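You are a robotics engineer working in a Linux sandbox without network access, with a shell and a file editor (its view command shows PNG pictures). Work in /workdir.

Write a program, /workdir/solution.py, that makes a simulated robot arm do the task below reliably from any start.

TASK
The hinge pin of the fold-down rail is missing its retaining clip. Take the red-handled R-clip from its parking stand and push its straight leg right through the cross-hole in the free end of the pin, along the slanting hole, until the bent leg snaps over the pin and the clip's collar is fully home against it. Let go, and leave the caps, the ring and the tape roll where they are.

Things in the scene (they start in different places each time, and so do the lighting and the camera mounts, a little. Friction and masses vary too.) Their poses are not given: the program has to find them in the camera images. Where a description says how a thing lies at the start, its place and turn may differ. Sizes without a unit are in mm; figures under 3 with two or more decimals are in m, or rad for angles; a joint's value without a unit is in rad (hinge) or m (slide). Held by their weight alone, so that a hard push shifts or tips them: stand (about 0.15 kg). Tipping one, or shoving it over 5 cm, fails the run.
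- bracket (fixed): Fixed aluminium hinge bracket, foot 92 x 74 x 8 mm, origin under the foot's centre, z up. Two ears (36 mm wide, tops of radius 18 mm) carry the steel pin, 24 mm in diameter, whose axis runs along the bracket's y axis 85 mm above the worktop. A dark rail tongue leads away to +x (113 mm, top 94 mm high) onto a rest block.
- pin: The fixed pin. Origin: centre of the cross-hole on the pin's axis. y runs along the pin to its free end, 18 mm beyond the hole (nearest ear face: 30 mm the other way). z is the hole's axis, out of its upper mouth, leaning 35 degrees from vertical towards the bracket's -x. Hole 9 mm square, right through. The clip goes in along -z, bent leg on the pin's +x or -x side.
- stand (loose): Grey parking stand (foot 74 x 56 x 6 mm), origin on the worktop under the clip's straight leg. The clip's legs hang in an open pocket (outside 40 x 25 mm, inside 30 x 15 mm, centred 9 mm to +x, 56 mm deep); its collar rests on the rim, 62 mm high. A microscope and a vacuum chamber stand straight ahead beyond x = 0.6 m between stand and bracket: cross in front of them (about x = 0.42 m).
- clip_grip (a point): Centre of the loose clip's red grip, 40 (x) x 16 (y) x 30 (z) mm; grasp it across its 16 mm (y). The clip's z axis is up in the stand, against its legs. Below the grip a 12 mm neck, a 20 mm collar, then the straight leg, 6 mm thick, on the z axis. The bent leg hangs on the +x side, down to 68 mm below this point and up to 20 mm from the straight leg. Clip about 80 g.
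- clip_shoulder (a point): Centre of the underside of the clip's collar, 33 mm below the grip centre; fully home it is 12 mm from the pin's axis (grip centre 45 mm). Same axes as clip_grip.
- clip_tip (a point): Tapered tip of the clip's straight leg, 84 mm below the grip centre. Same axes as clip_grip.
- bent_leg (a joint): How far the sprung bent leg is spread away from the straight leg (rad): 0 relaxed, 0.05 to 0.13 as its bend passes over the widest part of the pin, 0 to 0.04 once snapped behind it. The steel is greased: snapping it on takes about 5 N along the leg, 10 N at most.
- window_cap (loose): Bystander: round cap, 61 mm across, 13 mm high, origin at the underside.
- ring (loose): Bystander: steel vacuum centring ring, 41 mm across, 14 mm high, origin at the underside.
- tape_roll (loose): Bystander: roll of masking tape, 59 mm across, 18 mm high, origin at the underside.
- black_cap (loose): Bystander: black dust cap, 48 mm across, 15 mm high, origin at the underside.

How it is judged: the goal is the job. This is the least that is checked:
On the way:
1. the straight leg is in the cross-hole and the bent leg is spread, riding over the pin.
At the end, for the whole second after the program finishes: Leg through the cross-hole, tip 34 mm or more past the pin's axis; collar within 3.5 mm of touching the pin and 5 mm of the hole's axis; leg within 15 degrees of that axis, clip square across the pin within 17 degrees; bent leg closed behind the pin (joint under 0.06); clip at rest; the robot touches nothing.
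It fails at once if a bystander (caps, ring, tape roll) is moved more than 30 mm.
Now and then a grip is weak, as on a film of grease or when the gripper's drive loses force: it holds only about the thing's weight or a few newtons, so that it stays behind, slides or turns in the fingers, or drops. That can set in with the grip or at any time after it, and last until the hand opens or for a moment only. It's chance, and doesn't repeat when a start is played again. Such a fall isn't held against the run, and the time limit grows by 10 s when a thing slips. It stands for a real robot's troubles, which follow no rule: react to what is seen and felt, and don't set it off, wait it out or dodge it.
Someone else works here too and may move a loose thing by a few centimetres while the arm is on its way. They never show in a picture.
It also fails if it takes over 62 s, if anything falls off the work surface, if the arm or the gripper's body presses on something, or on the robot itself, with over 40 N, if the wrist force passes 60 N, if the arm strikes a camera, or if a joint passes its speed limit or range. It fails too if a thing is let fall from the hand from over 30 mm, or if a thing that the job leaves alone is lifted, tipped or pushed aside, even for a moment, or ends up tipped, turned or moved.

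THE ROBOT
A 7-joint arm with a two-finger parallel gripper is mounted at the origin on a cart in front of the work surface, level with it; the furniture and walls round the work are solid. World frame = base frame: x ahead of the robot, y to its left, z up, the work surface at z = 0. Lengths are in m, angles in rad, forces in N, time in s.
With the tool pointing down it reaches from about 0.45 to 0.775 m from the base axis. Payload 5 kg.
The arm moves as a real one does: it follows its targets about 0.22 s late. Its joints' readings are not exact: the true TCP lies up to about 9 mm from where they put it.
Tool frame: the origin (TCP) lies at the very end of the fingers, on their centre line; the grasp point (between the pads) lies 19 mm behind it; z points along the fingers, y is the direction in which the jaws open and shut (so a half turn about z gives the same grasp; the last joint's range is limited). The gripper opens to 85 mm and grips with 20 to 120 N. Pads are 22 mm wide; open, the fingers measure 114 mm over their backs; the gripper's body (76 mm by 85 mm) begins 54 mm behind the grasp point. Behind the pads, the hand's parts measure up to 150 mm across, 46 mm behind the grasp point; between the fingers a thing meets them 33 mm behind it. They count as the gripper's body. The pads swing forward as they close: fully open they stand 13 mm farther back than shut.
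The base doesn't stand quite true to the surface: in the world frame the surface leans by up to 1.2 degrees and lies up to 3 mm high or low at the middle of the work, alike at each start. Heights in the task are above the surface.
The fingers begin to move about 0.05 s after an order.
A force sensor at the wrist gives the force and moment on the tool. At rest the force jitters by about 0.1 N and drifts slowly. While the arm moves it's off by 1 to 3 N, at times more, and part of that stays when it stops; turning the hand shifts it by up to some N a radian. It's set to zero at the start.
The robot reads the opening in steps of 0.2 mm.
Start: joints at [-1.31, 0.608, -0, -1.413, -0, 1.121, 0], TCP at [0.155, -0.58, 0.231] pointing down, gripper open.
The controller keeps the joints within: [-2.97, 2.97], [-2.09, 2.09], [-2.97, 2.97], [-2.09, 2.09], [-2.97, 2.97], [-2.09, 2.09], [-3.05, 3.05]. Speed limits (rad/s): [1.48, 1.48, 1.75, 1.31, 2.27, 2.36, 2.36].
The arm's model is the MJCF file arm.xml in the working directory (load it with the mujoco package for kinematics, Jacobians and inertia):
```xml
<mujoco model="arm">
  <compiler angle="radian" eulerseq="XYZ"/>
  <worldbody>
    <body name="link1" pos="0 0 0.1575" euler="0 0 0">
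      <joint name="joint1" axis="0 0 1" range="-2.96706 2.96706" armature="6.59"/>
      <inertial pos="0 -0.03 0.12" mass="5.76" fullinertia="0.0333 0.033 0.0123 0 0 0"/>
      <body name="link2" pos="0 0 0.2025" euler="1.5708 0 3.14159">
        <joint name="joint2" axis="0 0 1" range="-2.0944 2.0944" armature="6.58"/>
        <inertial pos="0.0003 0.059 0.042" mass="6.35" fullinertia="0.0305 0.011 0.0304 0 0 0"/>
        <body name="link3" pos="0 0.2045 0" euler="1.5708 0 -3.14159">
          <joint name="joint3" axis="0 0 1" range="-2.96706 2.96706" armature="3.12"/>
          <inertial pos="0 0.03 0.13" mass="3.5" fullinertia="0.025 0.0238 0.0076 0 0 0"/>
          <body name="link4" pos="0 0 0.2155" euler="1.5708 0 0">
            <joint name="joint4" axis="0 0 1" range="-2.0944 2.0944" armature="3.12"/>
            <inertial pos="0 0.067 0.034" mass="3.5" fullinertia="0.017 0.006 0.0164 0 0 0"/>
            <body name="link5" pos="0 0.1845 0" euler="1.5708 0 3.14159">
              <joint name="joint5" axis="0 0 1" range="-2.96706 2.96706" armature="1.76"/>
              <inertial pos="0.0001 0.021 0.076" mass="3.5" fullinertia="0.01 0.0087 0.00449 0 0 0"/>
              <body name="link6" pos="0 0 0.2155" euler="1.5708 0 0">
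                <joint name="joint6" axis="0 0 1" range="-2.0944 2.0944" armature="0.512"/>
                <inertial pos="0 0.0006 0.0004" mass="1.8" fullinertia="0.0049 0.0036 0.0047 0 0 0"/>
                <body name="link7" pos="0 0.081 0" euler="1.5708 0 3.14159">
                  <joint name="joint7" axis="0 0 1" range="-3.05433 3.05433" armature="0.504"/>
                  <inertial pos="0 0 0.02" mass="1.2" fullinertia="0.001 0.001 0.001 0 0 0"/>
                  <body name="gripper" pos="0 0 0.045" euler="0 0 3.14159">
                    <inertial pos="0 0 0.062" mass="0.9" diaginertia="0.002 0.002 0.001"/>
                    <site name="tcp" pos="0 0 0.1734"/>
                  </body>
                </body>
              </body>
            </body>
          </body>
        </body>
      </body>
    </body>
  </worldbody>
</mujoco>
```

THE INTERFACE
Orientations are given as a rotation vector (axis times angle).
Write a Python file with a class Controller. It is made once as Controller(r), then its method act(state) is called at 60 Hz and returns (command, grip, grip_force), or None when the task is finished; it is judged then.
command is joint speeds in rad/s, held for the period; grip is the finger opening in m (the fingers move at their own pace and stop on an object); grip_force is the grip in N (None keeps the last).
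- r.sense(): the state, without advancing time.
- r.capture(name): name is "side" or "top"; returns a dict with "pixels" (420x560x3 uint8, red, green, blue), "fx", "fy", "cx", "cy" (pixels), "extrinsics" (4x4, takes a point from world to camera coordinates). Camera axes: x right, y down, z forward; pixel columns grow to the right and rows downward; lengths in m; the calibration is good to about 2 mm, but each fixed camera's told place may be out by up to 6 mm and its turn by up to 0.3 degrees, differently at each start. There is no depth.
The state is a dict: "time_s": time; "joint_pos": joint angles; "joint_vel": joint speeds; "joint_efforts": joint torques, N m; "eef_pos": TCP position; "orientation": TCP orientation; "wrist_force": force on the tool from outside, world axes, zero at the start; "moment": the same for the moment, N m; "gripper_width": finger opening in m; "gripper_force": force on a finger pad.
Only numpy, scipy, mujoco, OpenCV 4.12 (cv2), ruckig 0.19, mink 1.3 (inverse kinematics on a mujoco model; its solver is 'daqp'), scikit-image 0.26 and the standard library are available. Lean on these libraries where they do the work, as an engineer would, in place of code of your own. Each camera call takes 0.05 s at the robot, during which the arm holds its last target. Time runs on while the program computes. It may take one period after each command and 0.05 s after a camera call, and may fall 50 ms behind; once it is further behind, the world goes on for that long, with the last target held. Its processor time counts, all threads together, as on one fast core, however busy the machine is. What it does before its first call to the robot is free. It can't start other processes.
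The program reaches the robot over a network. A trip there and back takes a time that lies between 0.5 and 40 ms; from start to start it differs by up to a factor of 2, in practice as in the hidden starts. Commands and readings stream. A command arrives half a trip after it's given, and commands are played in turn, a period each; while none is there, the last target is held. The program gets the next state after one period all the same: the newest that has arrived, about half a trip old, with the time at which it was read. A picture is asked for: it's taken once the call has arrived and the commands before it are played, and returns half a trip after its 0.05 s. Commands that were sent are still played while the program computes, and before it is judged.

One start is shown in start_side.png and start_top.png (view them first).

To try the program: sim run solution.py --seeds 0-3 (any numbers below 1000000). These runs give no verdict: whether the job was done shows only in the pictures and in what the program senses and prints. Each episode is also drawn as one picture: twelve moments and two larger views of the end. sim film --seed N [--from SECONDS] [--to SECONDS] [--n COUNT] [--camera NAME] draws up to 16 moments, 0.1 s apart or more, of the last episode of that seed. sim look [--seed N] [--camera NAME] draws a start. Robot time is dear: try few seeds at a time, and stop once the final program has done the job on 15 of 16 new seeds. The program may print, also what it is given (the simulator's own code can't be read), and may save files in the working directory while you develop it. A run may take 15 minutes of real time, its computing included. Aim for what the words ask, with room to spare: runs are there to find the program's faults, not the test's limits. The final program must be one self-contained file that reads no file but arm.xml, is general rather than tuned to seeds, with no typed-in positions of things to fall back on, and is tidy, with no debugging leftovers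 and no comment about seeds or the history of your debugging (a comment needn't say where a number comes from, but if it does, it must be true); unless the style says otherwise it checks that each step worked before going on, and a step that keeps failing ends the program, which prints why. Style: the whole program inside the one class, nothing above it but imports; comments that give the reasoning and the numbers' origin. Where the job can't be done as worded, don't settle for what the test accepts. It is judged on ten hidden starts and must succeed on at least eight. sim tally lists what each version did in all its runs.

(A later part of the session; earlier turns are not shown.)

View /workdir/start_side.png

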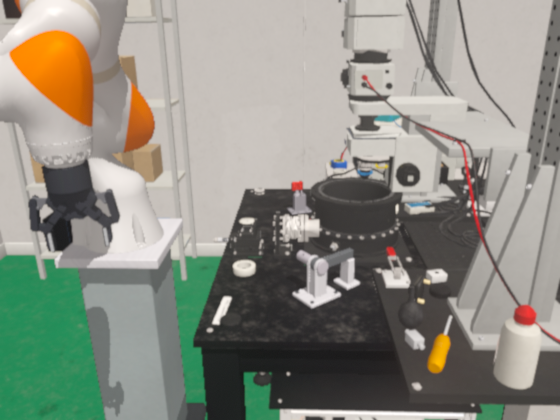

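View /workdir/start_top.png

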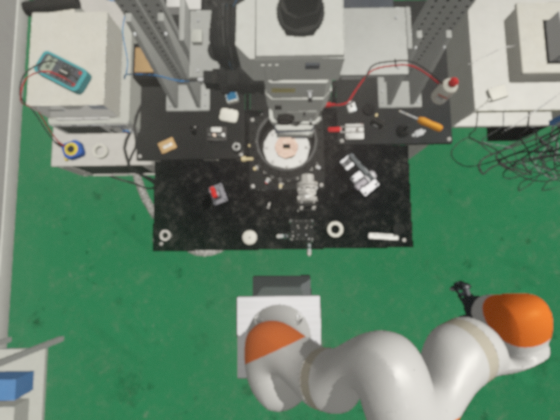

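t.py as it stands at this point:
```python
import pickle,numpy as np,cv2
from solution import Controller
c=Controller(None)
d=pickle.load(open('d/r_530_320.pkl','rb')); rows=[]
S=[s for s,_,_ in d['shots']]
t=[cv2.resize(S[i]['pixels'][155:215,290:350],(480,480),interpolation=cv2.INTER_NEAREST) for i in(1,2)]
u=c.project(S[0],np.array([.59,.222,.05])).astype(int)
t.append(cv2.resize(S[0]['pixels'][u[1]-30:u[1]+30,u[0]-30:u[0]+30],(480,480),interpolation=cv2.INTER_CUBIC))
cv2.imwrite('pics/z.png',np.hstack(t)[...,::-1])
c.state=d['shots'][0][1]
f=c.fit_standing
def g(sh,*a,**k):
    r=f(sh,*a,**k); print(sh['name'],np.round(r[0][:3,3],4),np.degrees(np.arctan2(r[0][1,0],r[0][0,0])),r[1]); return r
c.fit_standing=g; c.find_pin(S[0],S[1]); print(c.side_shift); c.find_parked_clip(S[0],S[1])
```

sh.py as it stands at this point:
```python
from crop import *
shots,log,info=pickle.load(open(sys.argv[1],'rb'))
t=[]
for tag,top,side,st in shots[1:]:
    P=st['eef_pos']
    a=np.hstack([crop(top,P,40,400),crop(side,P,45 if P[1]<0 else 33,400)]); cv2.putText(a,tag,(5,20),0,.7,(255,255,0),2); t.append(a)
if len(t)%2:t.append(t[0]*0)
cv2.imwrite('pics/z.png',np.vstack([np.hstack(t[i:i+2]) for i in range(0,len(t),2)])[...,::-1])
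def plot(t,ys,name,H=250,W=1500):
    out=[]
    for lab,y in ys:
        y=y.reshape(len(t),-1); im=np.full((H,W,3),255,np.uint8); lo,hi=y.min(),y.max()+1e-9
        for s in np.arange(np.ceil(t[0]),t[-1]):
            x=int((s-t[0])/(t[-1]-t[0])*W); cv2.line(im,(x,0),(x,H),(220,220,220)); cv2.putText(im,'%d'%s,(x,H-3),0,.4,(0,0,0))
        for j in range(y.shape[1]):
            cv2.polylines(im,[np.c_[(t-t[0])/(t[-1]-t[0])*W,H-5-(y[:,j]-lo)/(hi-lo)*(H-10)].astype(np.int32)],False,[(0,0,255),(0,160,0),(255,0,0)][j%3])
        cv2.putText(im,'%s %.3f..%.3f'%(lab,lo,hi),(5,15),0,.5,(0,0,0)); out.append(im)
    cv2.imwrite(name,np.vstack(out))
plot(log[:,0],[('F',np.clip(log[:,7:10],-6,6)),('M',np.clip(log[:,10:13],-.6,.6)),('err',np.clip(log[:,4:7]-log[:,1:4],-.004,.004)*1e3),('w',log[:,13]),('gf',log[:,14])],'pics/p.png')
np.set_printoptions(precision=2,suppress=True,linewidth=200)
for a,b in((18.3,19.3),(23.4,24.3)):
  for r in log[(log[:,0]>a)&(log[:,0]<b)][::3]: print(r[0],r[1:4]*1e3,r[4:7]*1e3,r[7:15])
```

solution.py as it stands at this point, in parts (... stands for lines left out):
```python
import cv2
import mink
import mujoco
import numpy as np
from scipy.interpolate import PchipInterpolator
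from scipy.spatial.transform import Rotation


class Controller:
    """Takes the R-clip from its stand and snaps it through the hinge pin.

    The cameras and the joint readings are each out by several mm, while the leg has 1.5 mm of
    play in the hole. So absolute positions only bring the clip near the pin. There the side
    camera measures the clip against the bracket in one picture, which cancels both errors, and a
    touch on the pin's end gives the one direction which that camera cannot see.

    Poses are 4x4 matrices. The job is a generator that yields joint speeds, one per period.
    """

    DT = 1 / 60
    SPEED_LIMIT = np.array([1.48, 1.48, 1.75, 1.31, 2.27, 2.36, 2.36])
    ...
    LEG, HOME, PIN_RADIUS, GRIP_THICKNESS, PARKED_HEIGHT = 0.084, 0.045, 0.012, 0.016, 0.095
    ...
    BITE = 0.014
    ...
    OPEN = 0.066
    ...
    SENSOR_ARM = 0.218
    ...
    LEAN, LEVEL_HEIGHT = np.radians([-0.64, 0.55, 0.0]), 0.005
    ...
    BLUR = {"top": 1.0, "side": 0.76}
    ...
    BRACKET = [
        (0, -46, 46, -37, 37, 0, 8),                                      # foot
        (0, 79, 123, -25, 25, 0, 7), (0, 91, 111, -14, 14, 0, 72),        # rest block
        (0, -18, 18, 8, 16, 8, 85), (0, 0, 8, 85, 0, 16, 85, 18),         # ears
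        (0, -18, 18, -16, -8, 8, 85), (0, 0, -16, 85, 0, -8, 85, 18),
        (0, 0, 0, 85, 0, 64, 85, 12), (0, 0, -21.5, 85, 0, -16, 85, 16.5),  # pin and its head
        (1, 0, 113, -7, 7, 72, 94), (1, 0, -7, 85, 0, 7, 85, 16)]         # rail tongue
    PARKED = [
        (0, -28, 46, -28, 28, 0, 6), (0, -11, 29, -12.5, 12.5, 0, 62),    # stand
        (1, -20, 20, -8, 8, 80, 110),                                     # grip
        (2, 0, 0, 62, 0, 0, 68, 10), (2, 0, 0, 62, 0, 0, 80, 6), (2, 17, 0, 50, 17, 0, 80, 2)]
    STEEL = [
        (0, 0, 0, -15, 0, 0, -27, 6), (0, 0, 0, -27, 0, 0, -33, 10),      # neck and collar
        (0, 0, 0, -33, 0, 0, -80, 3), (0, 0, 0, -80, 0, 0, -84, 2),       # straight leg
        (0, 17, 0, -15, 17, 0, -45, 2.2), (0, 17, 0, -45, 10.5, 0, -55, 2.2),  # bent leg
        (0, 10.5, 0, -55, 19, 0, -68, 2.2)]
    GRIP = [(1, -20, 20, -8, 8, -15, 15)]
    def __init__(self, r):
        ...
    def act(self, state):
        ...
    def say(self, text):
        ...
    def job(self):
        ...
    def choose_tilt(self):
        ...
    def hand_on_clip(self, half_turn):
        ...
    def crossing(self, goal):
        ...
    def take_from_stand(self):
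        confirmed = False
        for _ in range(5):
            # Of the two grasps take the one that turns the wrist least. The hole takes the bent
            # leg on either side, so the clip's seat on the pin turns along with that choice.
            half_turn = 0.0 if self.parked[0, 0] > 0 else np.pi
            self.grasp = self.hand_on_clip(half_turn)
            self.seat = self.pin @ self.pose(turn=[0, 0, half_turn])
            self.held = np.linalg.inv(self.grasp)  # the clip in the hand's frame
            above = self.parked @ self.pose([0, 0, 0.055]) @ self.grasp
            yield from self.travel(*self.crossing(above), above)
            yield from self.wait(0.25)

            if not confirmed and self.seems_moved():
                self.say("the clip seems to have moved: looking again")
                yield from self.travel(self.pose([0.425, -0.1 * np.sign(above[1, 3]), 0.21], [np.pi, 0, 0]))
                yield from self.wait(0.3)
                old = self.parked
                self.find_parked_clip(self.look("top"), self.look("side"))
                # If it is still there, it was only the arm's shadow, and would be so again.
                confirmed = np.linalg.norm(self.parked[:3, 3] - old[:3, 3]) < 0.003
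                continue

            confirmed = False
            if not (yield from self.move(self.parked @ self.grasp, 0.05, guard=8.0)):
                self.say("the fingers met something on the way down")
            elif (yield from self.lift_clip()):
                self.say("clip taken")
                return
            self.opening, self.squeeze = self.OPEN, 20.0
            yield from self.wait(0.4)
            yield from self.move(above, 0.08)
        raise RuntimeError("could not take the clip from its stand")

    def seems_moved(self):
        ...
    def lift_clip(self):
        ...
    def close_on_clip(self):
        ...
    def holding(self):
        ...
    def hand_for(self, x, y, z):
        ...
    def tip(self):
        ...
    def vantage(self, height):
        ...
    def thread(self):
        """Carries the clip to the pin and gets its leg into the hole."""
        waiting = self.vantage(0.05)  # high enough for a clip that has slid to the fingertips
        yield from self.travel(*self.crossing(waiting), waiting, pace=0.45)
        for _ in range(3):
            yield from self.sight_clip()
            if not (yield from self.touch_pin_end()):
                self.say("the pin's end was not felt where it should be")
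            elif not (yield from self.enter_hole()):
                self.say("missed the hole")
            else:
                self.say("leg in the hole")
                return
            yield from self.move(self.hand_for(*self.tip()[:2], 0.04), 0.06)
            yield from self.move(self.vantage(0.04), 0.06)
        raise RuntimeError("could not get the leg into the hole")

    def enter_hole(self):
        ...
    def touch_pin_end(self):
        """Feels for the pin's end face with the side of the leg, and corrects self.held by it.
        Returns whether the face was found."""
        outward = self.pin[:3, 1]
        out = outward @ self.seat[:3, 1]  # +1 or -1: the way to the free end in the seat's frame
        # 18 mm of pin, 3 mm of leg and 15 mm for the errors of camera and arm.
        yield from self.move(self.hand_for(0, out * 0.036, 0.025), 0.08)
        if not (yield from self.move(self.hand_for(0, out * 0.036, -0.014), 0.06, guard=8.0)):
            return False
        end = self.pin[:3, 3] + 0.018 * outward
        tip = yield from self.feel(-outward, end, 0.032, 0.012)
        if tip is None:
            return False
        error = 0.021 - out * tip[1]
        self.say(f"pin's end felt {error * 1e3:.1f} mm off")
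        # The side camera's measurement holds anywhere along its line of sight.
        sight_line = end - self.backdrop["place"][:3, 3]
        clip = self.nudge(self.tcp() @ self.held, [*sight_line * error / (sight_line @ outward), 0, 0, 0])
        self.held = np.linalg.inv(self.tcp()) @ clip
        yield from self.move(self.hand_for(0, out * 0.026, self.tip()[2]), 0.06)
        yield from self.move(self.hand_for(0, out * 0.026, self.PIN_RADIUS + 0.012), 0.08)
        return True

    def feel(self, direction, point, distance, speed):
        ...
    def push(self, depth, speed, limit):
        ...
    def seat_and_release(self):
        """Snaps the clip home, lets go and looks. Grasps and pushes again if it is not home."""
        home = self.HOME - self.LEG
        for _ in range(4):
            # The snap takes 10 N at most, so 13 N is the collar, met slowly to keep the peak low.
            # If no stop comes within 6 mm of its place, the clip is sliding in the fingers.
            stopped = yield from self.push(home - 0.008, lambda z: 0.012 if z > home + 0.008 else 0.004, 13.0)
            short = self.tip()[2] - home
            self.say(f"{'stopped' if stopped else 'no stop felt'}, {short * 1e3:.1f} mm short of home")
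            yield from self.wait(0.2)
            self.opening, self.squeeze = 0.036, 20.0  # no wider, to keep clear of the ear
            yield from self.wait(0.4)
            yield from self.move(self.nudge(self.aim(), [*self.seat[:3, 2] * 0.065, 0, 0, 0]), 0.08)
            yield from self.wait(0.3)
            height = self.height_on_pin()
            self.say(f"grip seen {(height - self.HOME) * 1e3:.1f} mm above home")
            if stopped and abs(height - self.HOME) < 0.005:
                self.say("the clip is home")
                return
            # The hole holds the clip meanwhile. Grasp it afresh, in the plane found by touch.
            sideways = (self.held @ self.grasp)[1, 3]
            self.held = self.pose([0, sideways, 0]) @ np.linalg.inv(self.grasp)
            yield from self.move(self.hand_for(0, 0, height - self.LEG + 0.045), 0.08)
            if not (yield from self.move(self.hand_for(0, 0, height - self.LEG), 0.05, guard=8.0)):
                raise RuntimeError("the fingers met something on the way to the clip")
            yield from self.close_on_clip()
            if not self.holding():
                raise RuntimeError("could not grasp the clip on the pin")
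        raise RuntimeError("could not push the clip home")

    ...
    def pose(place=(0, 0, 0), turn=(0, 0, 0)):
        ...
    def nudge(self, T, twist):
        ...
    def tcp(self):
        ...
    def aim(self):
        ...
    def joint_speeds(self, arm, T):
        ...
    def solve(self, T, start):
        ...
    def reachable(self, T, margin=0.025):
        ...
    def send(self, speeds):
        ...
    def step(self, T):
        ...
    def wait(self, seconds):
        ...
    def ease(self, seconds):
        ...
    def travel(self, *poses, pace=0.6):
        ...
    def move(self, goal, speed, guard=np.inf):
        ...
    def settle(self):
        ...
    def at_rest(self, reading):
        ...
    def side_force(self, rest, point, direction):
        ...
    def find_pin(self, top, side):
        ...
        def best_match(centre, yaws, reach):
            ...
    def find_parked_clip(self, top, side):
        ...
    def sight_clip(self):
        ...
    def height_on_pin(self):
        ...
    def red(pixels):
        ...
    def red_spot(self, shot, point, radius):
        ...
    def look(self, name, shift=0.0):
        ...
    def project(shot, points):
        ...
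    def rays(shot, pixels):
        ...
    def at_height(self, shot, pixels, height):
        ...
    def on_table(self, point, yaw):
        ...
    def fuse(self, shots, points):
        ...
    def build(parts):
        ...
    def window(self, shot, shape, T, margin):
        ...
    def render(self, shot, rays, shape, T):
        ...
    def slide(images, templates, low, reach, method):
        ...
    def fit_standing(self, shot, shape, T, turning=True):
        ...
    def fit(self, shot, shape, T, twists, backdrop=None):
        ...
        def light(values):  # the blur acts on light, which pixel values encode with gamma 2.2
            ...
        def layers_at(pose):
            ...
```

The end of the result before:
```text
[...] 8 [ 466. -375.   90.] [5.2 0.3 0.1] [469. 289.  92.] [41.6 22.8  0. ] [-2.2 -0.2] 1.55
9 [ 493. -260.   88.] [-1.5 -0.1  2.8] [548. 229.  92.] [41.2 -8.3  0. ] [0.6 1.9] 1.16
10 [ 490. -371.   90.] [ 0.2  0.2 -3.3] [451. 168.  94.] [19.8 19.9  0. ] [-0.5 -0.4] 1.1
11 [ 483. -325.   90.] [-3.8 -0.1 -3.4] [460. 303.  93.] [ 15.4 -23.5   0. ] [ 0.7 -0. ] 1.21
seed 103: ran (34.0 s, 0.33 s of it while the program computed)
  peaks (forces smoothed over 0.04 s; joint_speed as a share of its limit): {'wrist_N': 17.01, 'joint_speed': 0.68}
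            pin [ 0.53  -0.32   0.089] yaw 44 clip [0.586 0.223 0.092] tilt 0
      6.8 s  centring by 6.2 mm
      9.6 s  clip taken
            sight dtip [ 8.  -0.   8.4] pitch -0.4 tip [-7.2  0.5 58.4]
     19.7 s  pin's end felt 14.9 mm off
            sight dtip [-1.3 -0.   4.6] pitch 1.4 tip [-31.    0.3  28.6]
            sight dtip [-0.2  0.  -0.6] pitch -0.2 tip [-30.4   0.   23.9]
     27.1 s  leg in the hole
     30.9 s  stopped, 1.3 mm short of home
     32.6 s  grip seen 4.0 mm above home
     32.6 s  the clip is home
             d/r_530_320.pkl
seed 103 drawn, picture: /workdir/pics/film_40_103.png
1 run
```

```bash
cd /workdir; python rv.py 530_320
```

View /workdir/pics/z.png

View /workdir/pics/film_40_103.png

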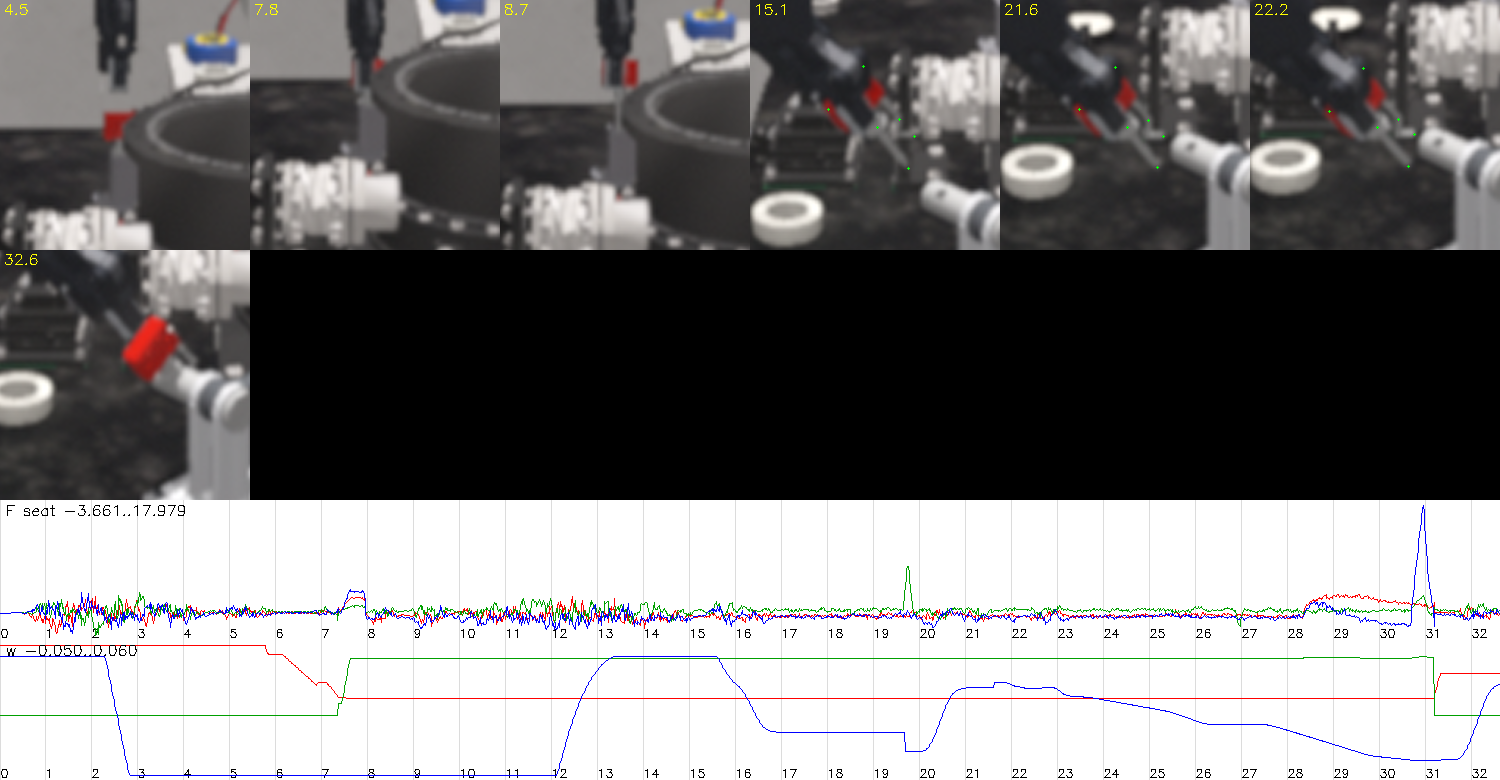

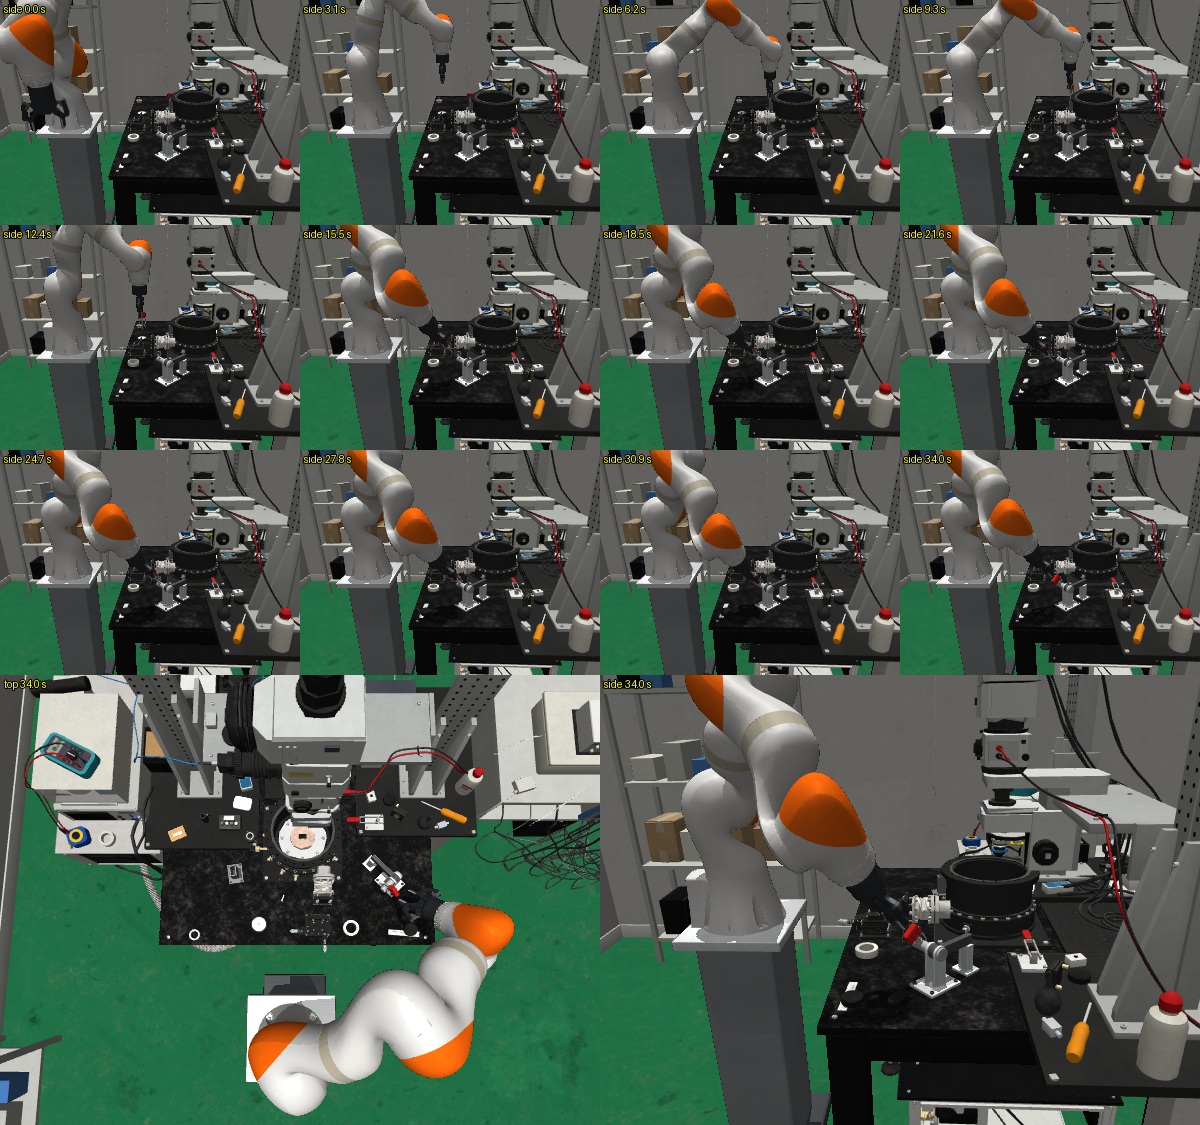

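```bash
cd /workdir; python - <<'E'
s=open('solution.py').read()
def rep(a,b):
    global s
    assert s.count(a)==1,a
    s=s.replace(a,b)
rep("self.feel(-outward, end, 0.032, 0.012)","self.feel(-outward, end, 0.040, 0.012)")
rep('''            if stopped and abs(height - self.HOME) < 0.005:
''','''            # The stop shows that the collar touched, the picture that the clip stayed there. One
            # camera gives this height to 4 mm; a leg that has not snapped leaves it 10 mm high.
            if stopped and short < 0.005 and abs(height - self.HOME) < 0.007:
''')
open('solution.py','w').write(s)
E
sim run solution.py --seeds 200-215 | grep -v -e printed -e 'clip taken' -e 'in the hole'
```

```text
seed 200: ran (32.22 s, 0.42 s of it while the program computed)
  peaks (forces smoothed over 0.04 s; joint_speed as a share of its limit): {'wrist_N': 20.98, 'joint_speed': 0.61}
      6.7 s  centring by -2.2 mm
     17.4 s  pin's end felt 1.1 mm off
     29.1 s  stopped, -2.3 mm short of home
     30.8 s  grip seen 0.2 mm above home
     30.8 s  the clip is home
seed 201: ran (36.49 s, 0.42 s of it while the program computed)
  peaks (forces smoothed over 0.04 s; joint_speed as a share of its limit): {'wrist_N': 19.12, 'joint_speed': 0.59}
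      7.1 s  the grip did not take: 35 N at 15.4 mm
     23.0 s  pin's end felt 6.1 mm off
     33.4 s  stopped, -0.2 mm short of home
     35.1 s  grip seen 2.4 mm above home
     35.1 s  the clip is home
seed 202: ran (31.18 s, 0.44 s of it while the program computed)
  peaks (forces smoothed over 0.04 s; joint_speed as a share of its limit): {'wrist_N': 17.83, 'joint_speed': 0.62}
     17.1 s  pin's end felt 2.2 mm off
     28.1 s  stopped, -0.6 mm short of home
     29.8 s  grip seen 0.2 mm above home
     29.8 s  the clip is home
seed 203: ran (37.35 s, 0.21 s of it while the program computed)
  peaks (forces smoothed over 0.04 s; joint_speed as a share of its limit): {'wrist_N': 21.11, 'joint_speed': 0.61}
      6.8 s  centring by 1.9 mm
      7.5 s  the grip did not take: 13 N at 15.8 mm
     23.9 s  pin's end felt 8.6 mm off
     34.2 s  stopped, 0.4 mm short of home
     36.0 s  grip seen 0.3 mm above home
     36.0 s  the clip is home
seed 204: ran (30.47 s, 0.42 s of it while the program computed)
  peaks (forces smoothed over 0.04 s; joint_speed as a share of its limit): {'wrist_N': 20.37, 'joint_speed': 0.61}
      6.3 s  centring by -5.3 mm
     16.8 s  pin's end felt 0.7 mm off
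     27.4 s  stopped, -1.4 mm short of home
     29.1 s  grip seen -0.9 mm above home
     29.1 s  the clip is home
seed 205: ran (32.23 s, 0.39 s of it while the program computed)
  peaks (forces smoothed over 0.04 s; joint_speed as a share of its limit): {'wrist_N': 22.92, 'joint_speed': 0.61}
      6.6 s  centring by -5.1 mm
     17.9 s  pin's end felt 3.6 mm off
     29.1 s  stopped, -1.3 mm short of home
     30.9 s  grip seen -1.5 mm above home
     30.9 s  the clip is home
seed 206: ran (30.57 s, 0.46 s of it while the program computed)
  peaks (forces smoothed over 0.04 s; joint_speed as a share of its limit): {'wrist_N': 19.76, 'joint_speed': 0.59}
      6.4 s  centring by -2.6 mm
     17.2 s  pin's end felt 2.9 mm off
     27.5 s  stopped, -0.2 mm short of home
     29.2 s  grip seen 1.0 mm above home
     29.2 s  the clip is home
seed 207: ran (38.35 s, 0.34 s of it while the program computed)
  peaks (forces smoothed over 0.04 s; joint_speed as a share of its limit): {'wrist_N': 17.2, 'joint_speed': 0.68}
      6.9 s  centring by -4.0 mm
      7.8 s  the grip did not take: 4 N at 16.0 mm
     12.4 s  centring by -5.7 mm
     24.1 s  pin's end felt 3.0 mm off
     35.2 s  stopped, -1.6 mm short of home
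     37.0 s  grip seen -0.4 mm above home
     37.0 s  the clip is home
seed 208: ran (30.52 s, 0.23 s of it while the program computed)
  peaks (forces smoothed over 0.04 s; joint_speed as a share of its limit): {'wrist_N': 19.75, 'joint_speed': 0.6}
      6.4 s  centring by -2.7 mm
     17.4 s  pin's end felt 3.0 mm off
     27.4 s  stopped, 1.0 mm short of home
     29.1 s  grip seen 2.1 mm above home
     29.1 s  the clip is home
seed 209: ran (31.15 s, 0.43 s of it while the program computed)
  peaks (forces smoothed over 0.04 s; joint_speed as a share of its limit): {'wrist_N': 20.54, 'joint_speed': 0.62}
      6.5 s  centring by -5.6 mm
     17.2 s  pin's end felt -0.1 mm off
     28.1 s  stopped, -0.7 mm short of home
     29.8 s  grip seen -0.1 mm above home
     29.8 s  the clip is home
seed 210: ran (31.15 s, 0.42 s of it while the program computed)
  peaks (forces smoothed over 0.04 s; joint_speed as a share of its limit): {'wrist_N': 17.38, 'joint_speed': 0.59}
      6.0 s  centring by -9.5 mm
     16.9 s  pin's end felt -0.4 mm off
     28.0 s  stopped, -2.2 mm short of home
     29.8 s  grip seen 0.5 mm above home
     29.8 s  the clip is home
seed 211: ran (32.8 s, 0.31 s of it while the program computed)
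  peaks (forces smoothed over 0.04 s; joint_speed as a share of its limit): {'wrist_N': 17.65, 'joint_speed': 0.62}
      6.6 s  centring by -5.0 mm
     18.2 s  pin's end felt 4.7 mm off
     29.7 s  stopped, -1.3 mm short of home
     31.4 s  grip seen -1.1 mm above home
     31.4 s  the clip is home
seed 212: ran (31.17 s, 0.56 s of it while the program computed)
  peaks (forces smoothed over 0.04 s; joint_speed as a share of its limit): {'wrist_N': 18.27, 'joint_speed': 0.6}
      6.5 s  centring by -6.0 mm
     17.2 s  pin's end felt -0.0 mm off
     28.1 s  stopped, 1.2 mm short of home
     29.8 s  grip seen 1.4 mm above home
     29.8 s  the clip is home
seed 213: ran (32.73 s, 0.25 s of it while the program computed)
  peaks (forces smoothed over 0.04 s; joint_speed as a share of its limit): {'wrist_N': 20.19, 'joint_speed': 0.63}
     18.5 s  pin's end felt 5.9 mm off
     29.6 s  stopped, 0.2 mm short of home
     31.4 s  grip seen 0.2 mm above home
     31.4 s  the clip is home
seed 214: ran (32.47 s, 0.38 s of it while the program computed)
  peaks (forces smoothed over 0.04 s; joint_speed as a share of its limit): {'wrist_N': 17.04, 'joint_speed': 0.63}
      6.8 s  centring by -2.1 mm
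     18.0 s  pin's end felt 3.5 mm off
     29.4 s  stopped, -2.5 mm short of home
     31.1 s  grip seen 1.8 mm above home
     31.1 s  the clip is home
seed 215: ran (33.36 s, 0.36 s of it while the program computed)
  peaks (forces smoothed over 0.04 s; joint_speed as a share of its limit): {'wrist_N': 16.45, 'joint_speed': 0.65}
      6.6 s  centring by 2.1 mm
     18.4 s  pin's end felt 6.9 mm off
     30.3 s  stopped, -0.7 mm short of home
     32.0 s  grip seen 1.1 mm above home
     32.0 s  the clip is home
seed 200 drawn, picture: /workdir/pics/film_56_200.png
seed 201 drawn, picture: /workdir/pics/film_56_201.png
seed 202 drawn, picture: /workdir/pics/film_56_202.png
seed 203 drawn, picture: /workdir/pics/film_56_203.png
seed 204 drawn, picture: /workdir/pics/film_56_204.png
seed 205 drawn, picture: /workdir/pics/film_56_205.png
seed 206 drawn, picture: /workdir/pics/film_56_206.png
seed 207 drawn, picture: /workdir/pics/film_56_207.png
seed 208 drawn, picture: /workdir/pics/film_56_208.png
seed 209 drawn, picture: /workdir/pics/film_56_209.png
seed 210 drawn, picture: /workdir/pics/film_56_210.png
seed 211 drawn, picture: /workdir/pics/film_56_211.png
seed 212 drawn, picture: /workdir/pics/film_56_212.png
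seed 213 drawn, picture: /workdir/pics/film_56_213.png
seed 214 drawn, picture: /workdir/pics/film_56_214.png
seed 215 drawn, picture: /workdir/pics/film_56_215.png
16 run
```

```bash
cd /workdir; cat > t.py <<'E'
import cv2,numpy as np
a=[];b=[]
for s in range(200,216):
    im=cv2.imread(f'pics/film_56_{s}.png')
    x=cv2.resize(im[895:1025,840:970],(390,390),interpolation=cv2.INTER_CUBIC); cv2.putText(x,str(s),(5,20),0,.7,(0,255,255),2); a.append(cv2.convertScaleAbs(x,alpha=1.4))
    b.append(cv2.convertScaleAbs(cv2.resize(im[810:960,150:460],(465,225),interpolation=cv2.INTER_CUBIC),alpha=1.4))
g=lambda t:np.vstack([np.hstack(t[i:i+4]) for i in range(0,16,4)])
cv2.imwrite('pics/z.png',g(a)); cv2.imwrite('pics/p.png',g(b))
E
python t.py; sim tally; sed -n 75,345p solution.py; awk 'length>120' solution.py
```

View /workdir/pics/z.png

View /workdir/pics/p.png

```text
version 1, cap.py: 12 runs, on seeds 0-11; peak wrist force 0 N, highest fall 0 mm, largest shift of a thing to be left alone 0 mm
version 2, ex.py: 1 runs, on seeds 0; peak wrist force 11 N, highest fall 0 mm, largest shift of a thing to be left alone 0 mm
version 3, dev.py: 3 runs, on seeds 0-2; peak wrist force 28 N, highest fall 0 mm, largest shift of a thing to be left alone 0 mm
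version 4, dev.py: 10 runs, on seeds 3-12; peak wrist force 23 N, highest fall 0 mm, largest shift of a thing to be left alone 0 mm
version 5, dev.py: 2 runs, on seeds 4-5; peak wrist force 23 N, highest fall 0 mm, largest shift of a thing to be left alone 0 mm
version 6, f1.py: 1 runs, on seeds 13; peak wrist force 27 N, highest fall 4 mm, largest shift of a thing to be left alone 0 mm
version 7, f2.py: 1 runs, on seeds 14; peak wrist force 17 N, highest fall 0 mm, largest shift of a thing to be left alone 0 mm
version 8, solution.py: 8 runs, on seeds 100-107; peak wrist force 22 N, highest fall 0 mm, largest shift of a thing to be left alone 2 mm
version 9, dev.py: 1 runs, on seeds 103; peak wrist force 2 N, highest fall 0 mm, largest shift of a thing to be left alone 0 mm
version 10, dev.py: 1 runs, on seeds 103; peak wrist force 17 N, highest fall 0 mm, largest shift of a thing to be left alone 1 mm
version 11, solution.py as it stands: 16 runs, on seeds 200-215; peak wrist force 23 N, highest fall 0 mm, largest shift of a thing to be left alone 2 mm
    def act(self, state):
        self.state = state
        try:
            return next(self.steps), self.opening, self.squeeze
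        except StopIteration:
            return None
        except RuntimeError as reason:
            self.say(f"giving up: {reason}")
            return None

    def say(self, text):
        print(f"{self.state['time_s']:5.1f} s  {text}")

    # ------------------------------------------------------------------ the job

    def job(self):
        self.arm.update(self.state["joint_pos"])
        top, side = self.look("top"), self.look("side")
        self.find_pin(top, side)
        self.find_parked_clip(top, side)
        self.choose_tilt()
        yield from self.take_from_stand()
        yield from self.thread()
        yield from self.seat_and_release()

    def choose_tilt(self):
        """Leaning the hand 35 degrees towards the base folds the elbow to its limit (2.09) if the
        bracket stands near. A grasp slanted about the closing direction keeps the wrist out."""
        for self.tilt in np.radians(np.arange(0, 31, 5)):
            hands = [self.pin @ self.pose(at) @ self.hand_on_clip(0)
                     for at in ([0, 0, self.LEG + 0.05], [0, 0.036, self.LEG - 0.014])]
            if all(self.reachable(hand, 0.05) for hand in hands):
                return

    def hand_on_clip(self, half_turn):
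        return (self.pose(turn=[0, 0, half_turn]) @ self.pose(turn=[0, self.tilt, 0])
                @ self.pose([0, 0, -self.BITE], [np.pi, 0, 0]))

    def crossing(self, goal):
        """Waypoints in front of the microscope, if the goal lies on its other side."""
        here, there = np.sign(self.aim()[1, 3]), np.sign(goal[1, 3])
        sides = [] if here == there else [here, there]
        return [self.pose([0.425, 0.1 * side, 0.21], [np.pi, 0, 0]) for side in sides]

    def take_from_stand(self):
        confirmed = False
        for _ in range(5):
            # Of the two grasps take the one that turns the wrist least. The hole takes the bent
            # leg on either side, so the clip's seat on the pin turns along with that choice.
            half_turn = 0.0 if self.parked[0, 0] > 0 else np.pi
            self.grasp = self.hand_on_clip(half_turn)
            self.seat = self.pin @ self.pose(turn=[0, 0, half_turn])
            self.held = np.linalg.inv(self.grasp)  # the clip in the hand's frame
            above = self.parked @ self.pose([0, 0, 0.055]) @ self.grasp
            yield from self.travel(*self.crossing(above), above)
            yield from self.wait(0.25)

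            if not confirmed and self.seems_moved():
                self.say("the clip seems to have moved: looking again")
                yield from self.travel(self.pose([0.425, -0.1 * np.sign(above[1, 3]), 0.21], [np.pi, 0, 0]))
                yield from self.wait(0.3)
                old = self.parked
                self.find_parked_clip(self.look("top"), self.look("side"))
                # If it is still there, it was only the arm's shadow, and would be so again.
                confirmed = np.linalg.norm(self.parked[:3, 3] - old[:3, 3]) < 0.003
                continue

            confirmed = False
            if not (yield from self.move(self.parked @ self.grasp, 0.05, guard=8.0)):
                self.say("the fingers met something on the way down")
            elif (yield from self.lift_clip()):
                self.say("clip taken")
                return
            self.opening, self.squeeze = self.OPEN, 20.0
            yield from self.wait(0.4)
            yield from self.move(above, 0.08)
        raise RuntimeError("could not take the clip from its stand")

    def seems_moved(self):
        """The wrist hides the clip from above, but the side camera shows if it has moved. A pixel
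        is 3.5 mm across its view and 10 mm along it. The chamber may hide a far stand."""
        spot = self.red_spot(self.look("side"), self.parked[:3, 3], 8)
        if spot is None or self.parked_spot is None:
            return (spot is None) != (self.parked_spot is None)
        return np.linalg.norm(spot - self.parked_spot) > 1.0

    def lift_clip(self):
        """Grips the parked clip and draws it out. Returns False if it does not come along."""
        yield from self.close_on_clip()
        if not self.holding() or self.state["gripper_force"] < 0.5 * self.squeeze:
            self.say(f"the grip did not take: {self.state['gripper_force']:.0f} N"
                     f" at {self.state['gripper_width'] * 1e3:.1f} mm")
            return False
        gripped, up = self.aim(), self.level[:3, 2]
        before = self.red_spot(self.look("side"), self.parked[:3, 3], 12)

        # Look after 30 mm, while the pocket would still catch the clip.
        yield from self.move(self.nudge(gripped, [*up * 0.03, 0, 0, 0]), 0.06)
        yield from self.settle()
        side, lifted = self.look("side"), self.parked[:3, 3] + up * 0.03
        after = self.red_spot(side, lifted, 16)
        if before is not None and after is not None:
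            rise = self.project(side, lifted) - self.project(side, self.parked[:3, 3])
            share = max(0.0, (after - before) @ rise / (rise @ rise))
            if share < 0.6:
                self.say("the clip slides in the fingers")
                # Set it down again: it is only as high as it has risen.
                yield from self.move(self.nudge(gripped, [*up * 0.03 * (1 - share), 0, 0, 0]), 0.04)
                return False

        # 51 mm of leg, and room for the clip to slide to the fingertips.
        yield from self.move(self.nudge(gripped, [*up * 0.095, 0, 0, 0]), 0.1)
        yield from self.wait(0.15)
        if not self.holding():
            self.say("the clip fell back")
        return self.holding()

    def close_on_clip(self):
        """Closes slowly. If one pad arrives first, the hand centres itself instead of shoving."""
        self.opening, self.squeeze = min(self.opening, 0.052), 20.0
        rest = yield from self.at_rest("moment")
        hand = self.tcp()
        while self.opening > self.GRIP_THICKNESS + 0.001:
            self.opening -= 0.035 * self.DT
            yield np.zeros(7)
            push = self.side_force(rest, hand[:3, 3], hand[:3, 1])
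            if abs(push) > 0.15:  # the clip rocks on its collar at 0.8 N * 10 / 33 = 0.24 N
                self.opening = self.state["gripper_width"]
                off_centre = np.sign(push) * (self.opening - self.GRIP_THICKNESS) / 2
                self.say(f"centring by {off_centre * 1e3:.1f} mm")
                if abs(off_centre) > 0.0015:
                    yield from self.move(self.aim() @ self.pose([0, off_centre, 0]), 0.03)
                break
        while self.opening > 0.010:
            self.opening -= 0.05 * self.DT
            yield np.zeros(7)
        self.opening = 0.0
        for self.squeeze in np.linspace(20, 100, 12):  # a step would jolt the stand
            yield np.zeros(7)
        yield from self.wait(0.15)

    def holding(self):
        return abs(self.state["gripper_width"] - self.GRIP_THICKNESS) < 0.004

    def hand_for(self, x, y, z):
        """The hand's pose that puts the leg's tip at (x, y, z) in the seat's frame, on its axis."""
        return self.seat @ self.pose([x, y, z + self.LEG]) @ np.linalg.inv(self.held)

    def tip(self):
        """Where the leg's tip is believed to be, in the seat's frame."""
        return (np.linalg.inv(self.seat) @ self.tcp() @ self.held @ [0, 0, -self.LEG, 1])[:3]

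    def vantage(self, height):
        """A pose near the pin, the tip at least this high on the hole's axis, where the side
        camera sees the steel against a dark background."""
        grey = self.backdrop["pixels"].mean(2)
        options = []
        for x in np.arange(-0.06, 0.061, 0.015):
            for z in (height, height + 0.02):
                hand = self.hand_for(x, 0, z)
                low, high, rays = self.window(self.backdrop, self.steel_shape, hand @ self.held, 6)
                cover = self.render(self.backdrop, rays, self.steel_shape, hand @ self.held)[..., 0]
                behind = np.average(grey[low[1]:high[1], low[0]:high[0]], weights=cv2.GaussianBlur(cover, (0, 0), 2))
                # Errors only cancel nearby: 10 mm of detour must gain 3 grey levels.
                options.append((behind + 300 * np.hypot(x, z - height), hand))
        for _, hand in sorted(options, key=lambda option: option[0]):
            if self.reachable(hand):
                return hand
        raise RuntimeError("the pin is out of reach")

    def thread(self):
        """Carries the clip to the pin and gets its leg into the hole."""
        waiting = self.vantage(0.05)  # high enough for a clip that has slid to the fingertips
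        yield from self.travel(*self.crossing(waiting), waiting, pace=0.45)
        for _ in range(3):
            yield from self.sight_clip()
            if not (yield from self.touch_pin_end()):
                self.say("the pin's end was not felt where it should be")
            elif not (yield from self.enter_hole()):
                self.say("missed the hole")
            else:
                self.say("leg in the hole")
                return
            yield from self.move(self.hand_for(*self.tip()[:2], 0.04), 0.06)
            yield from self.move(self.vantage(0.04), 0.06)
        raise RuntimeError("could not get the leg into the hole")

    def enter_hole(self):
        """Enters the hole as far as that takes no force. Returns whether the leg is in it."""
        # The touch may have turned the clip, so it is measured until it stays where it was put.
        for _ in range(3):
            yield from self.move(self.vantage(self.PIN_RADIUS + 0.012), 0.06)
            if (yield from self.sight_clip()) < 0.003:
                break
        yield from self.move(self.hand_for(0, 0, self.PIN_RADIUS + 0.012), 0.06)
        yield from self.move(self.hand_for(0, 0, self.PIN_RADIUS + 0.004), 0.04)
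        # The bent leg is 16 mm shorter and meets the pin once the tip is about 10 mm past the
        # axis. Up to there, a force along the leg means a miss. Slow while the tip might strike.
        if (yield from self.push(-0.006, lambda z: 0.007 if z > 0.005 else 0.014, 6.0)):
            return False
        # A weakly held clip gives way instead. But only inside the hole does the leg find a wall
        # when it moves along the pin, within its 3 mm of play.
        entered = self.aim()
        wall = yield from self.feel(self.pin[:3, 1], self.pin[:3, 3], 0.005, 0.006)
        yield from self.move(entered, 0.03)
        return wall is not None

    def touch_pin_end(self):
        """Feels for the pin's end face with the side of the leg, and corrects self.held by it.
        Returns whether the face was found."""
        outward = self.pin[:3, 1]
        out = outward @ self.seat[:3, 1]  # +1 or -1: the way to the free end in the seat's frame
        # 18 mm of pin, 3 mm of leg and 15 mm for the errors of camera and arm.
        yield from self.move(self.hand_for(0, out * 0.036, 0.025), 0.08)
        if not (yield from self.move(self.hand_for(0, out * 0.036, -0.014), 0.06, guard=8.0)):
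            return False
        end = self.pin[:3, 3] + 0.018 * outward
        tip = yield from self.feel(-outward, end, 0.040, 0.012)
        if tip is None:
            return False
        error = 0.021 - out * tip[1]
        self.say(f"pin's end felt {error * 1e3:.1f} mm off")
        # The side camera's measurement holds anywhere along its line of sight.
        sight_line = end - self.backdrop["place"][:3, 3]
        clip = self.nudge(self.tcp() @ self.held, [*sight_line * error / (sight_line @ outward), 0, 0, 0])
        self.held = np.linalg.inv(self.tcp()) @ clip
        yield from self.move(self.hand_for(0, out * 0.026, self.tip()[2]), 0.06)
        yield from self.move(self.hand_for(0, out * 0.026, self.PIN_RADIUS + 0.012), 0.08)
        return True

    def feel(self, direction, point, distance, speed):
        """Moves sideways until the leg touches something near a point. Returns self.tip() at the
        touch, or None if there was none within the distance."""
        rest = yield from self.at_rest("moment")
        start = target = self.aim()
        while (self.state["eef_pos"] - start[:3, 3]) @ direction < distance:
            if self.side_force(rest, point, -direction) > 0.4:
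                tip = self.tip()
                # The target leads the arm: take that back at once, before the force builds up.
                yield self.step(self.nudge(self.tcp(), [*-direction * 0.001, 0, 0, 0]))
                return tip
            target = self.nudge(target, [*direction * speed * self.DT, 0, 0, 0])
            yield self.step(target)
        return None

    def push(self, depth, speed, limit):
        """Moves the tip down the hole to z = depth, giving way to side forces. Returns True if
        the force along the hole reached the limit first."""
        rest = yield from self.at_rest("wrist_force")
        target, axis = self.aim(), self.seat[:3, 2]
        force = np.zeros(3)
        while self.tip()[2] > depth + 0.002:  # the arm runs on by about 2 mm
            force += 0.5 * (self.state["wrist_force"] - rest - force)
            if force @ axis > limit:
                lead = (self.state["eef_pos"] - target[:3, 3]) @ axis + 0.0005
                yield self.step(self.nudge(target, [*axis * lead, 0, 0, 0]))
                return True
            # At about 10 N/mm of stiffness, 0.3 mm/s per N settles in 0.3 s: slower than the
            # arm's lag, so it does not ring. The first newton may be the sensor's error.
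            across = force - axis * (force @ axis)
            give = 0.0003 * across * max(0.0, 1 - 1.0 / (np.linalg.norm(across) + 1e-9))
            # Along the hole the arm is three times stiffer, so it slows as the force rises.
            advance = speed(self.tip()[2]) * min(1.0, 1.2 - force @ axis / limit)
            target = self.nudge(target, [*(give - axis * advance) * self.DT, 0, 0, 0])
            yield self.step(target)
        return False

    def seat_and_release(self):
        """Snaps the clip home, lets go and looks. Grasps and pushes again if it is not home."""
        home = self.HOME - self.LEG
        for _ in range(4):
```

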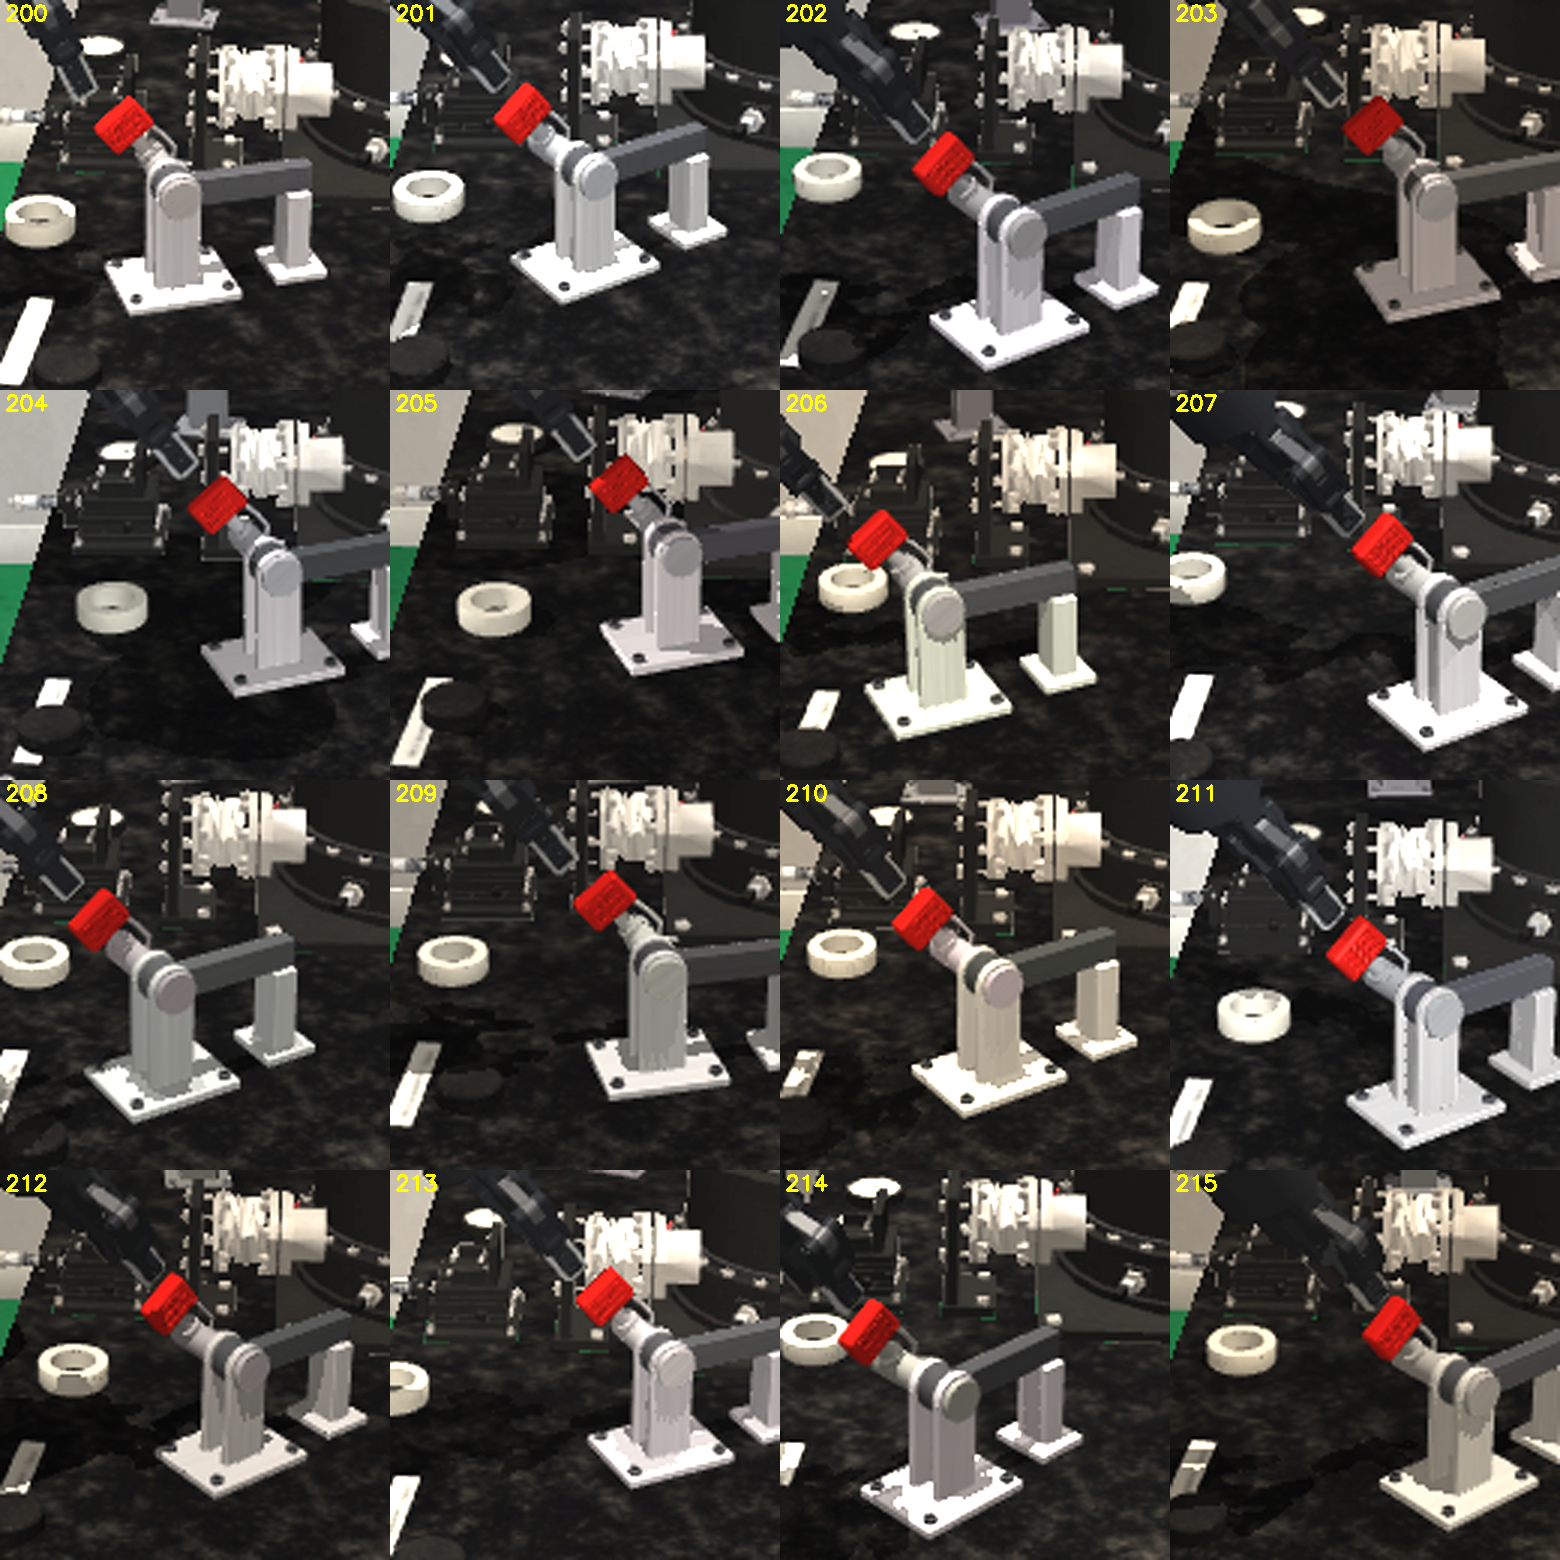

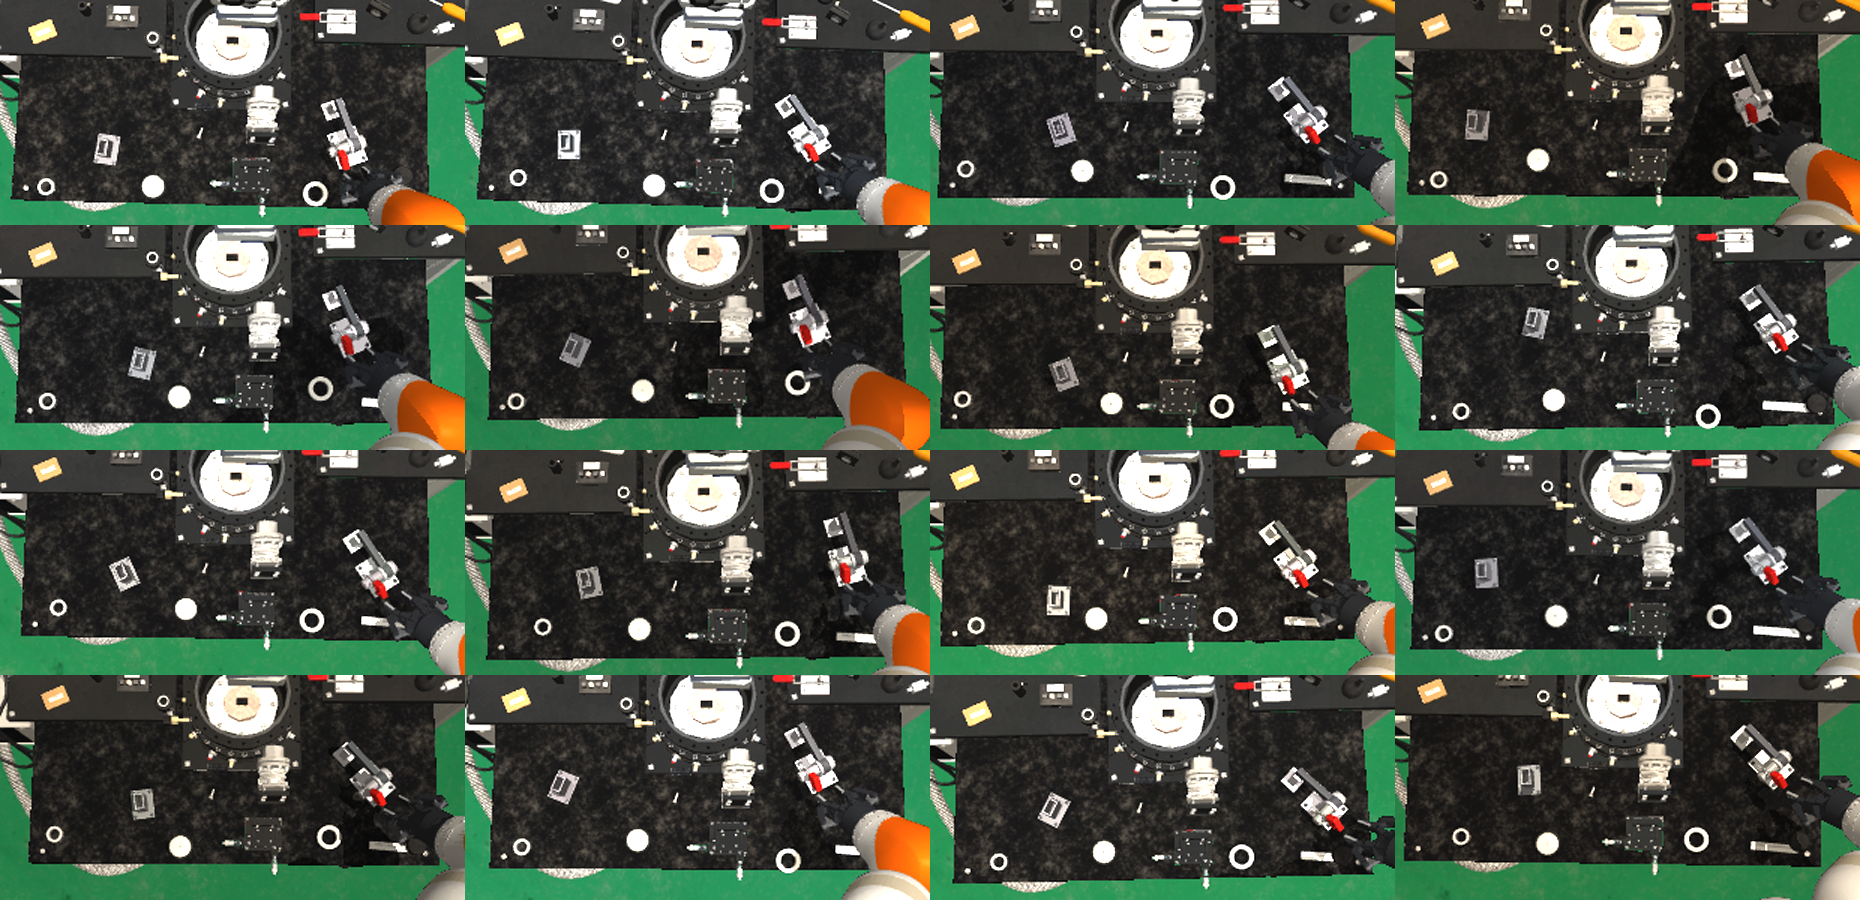

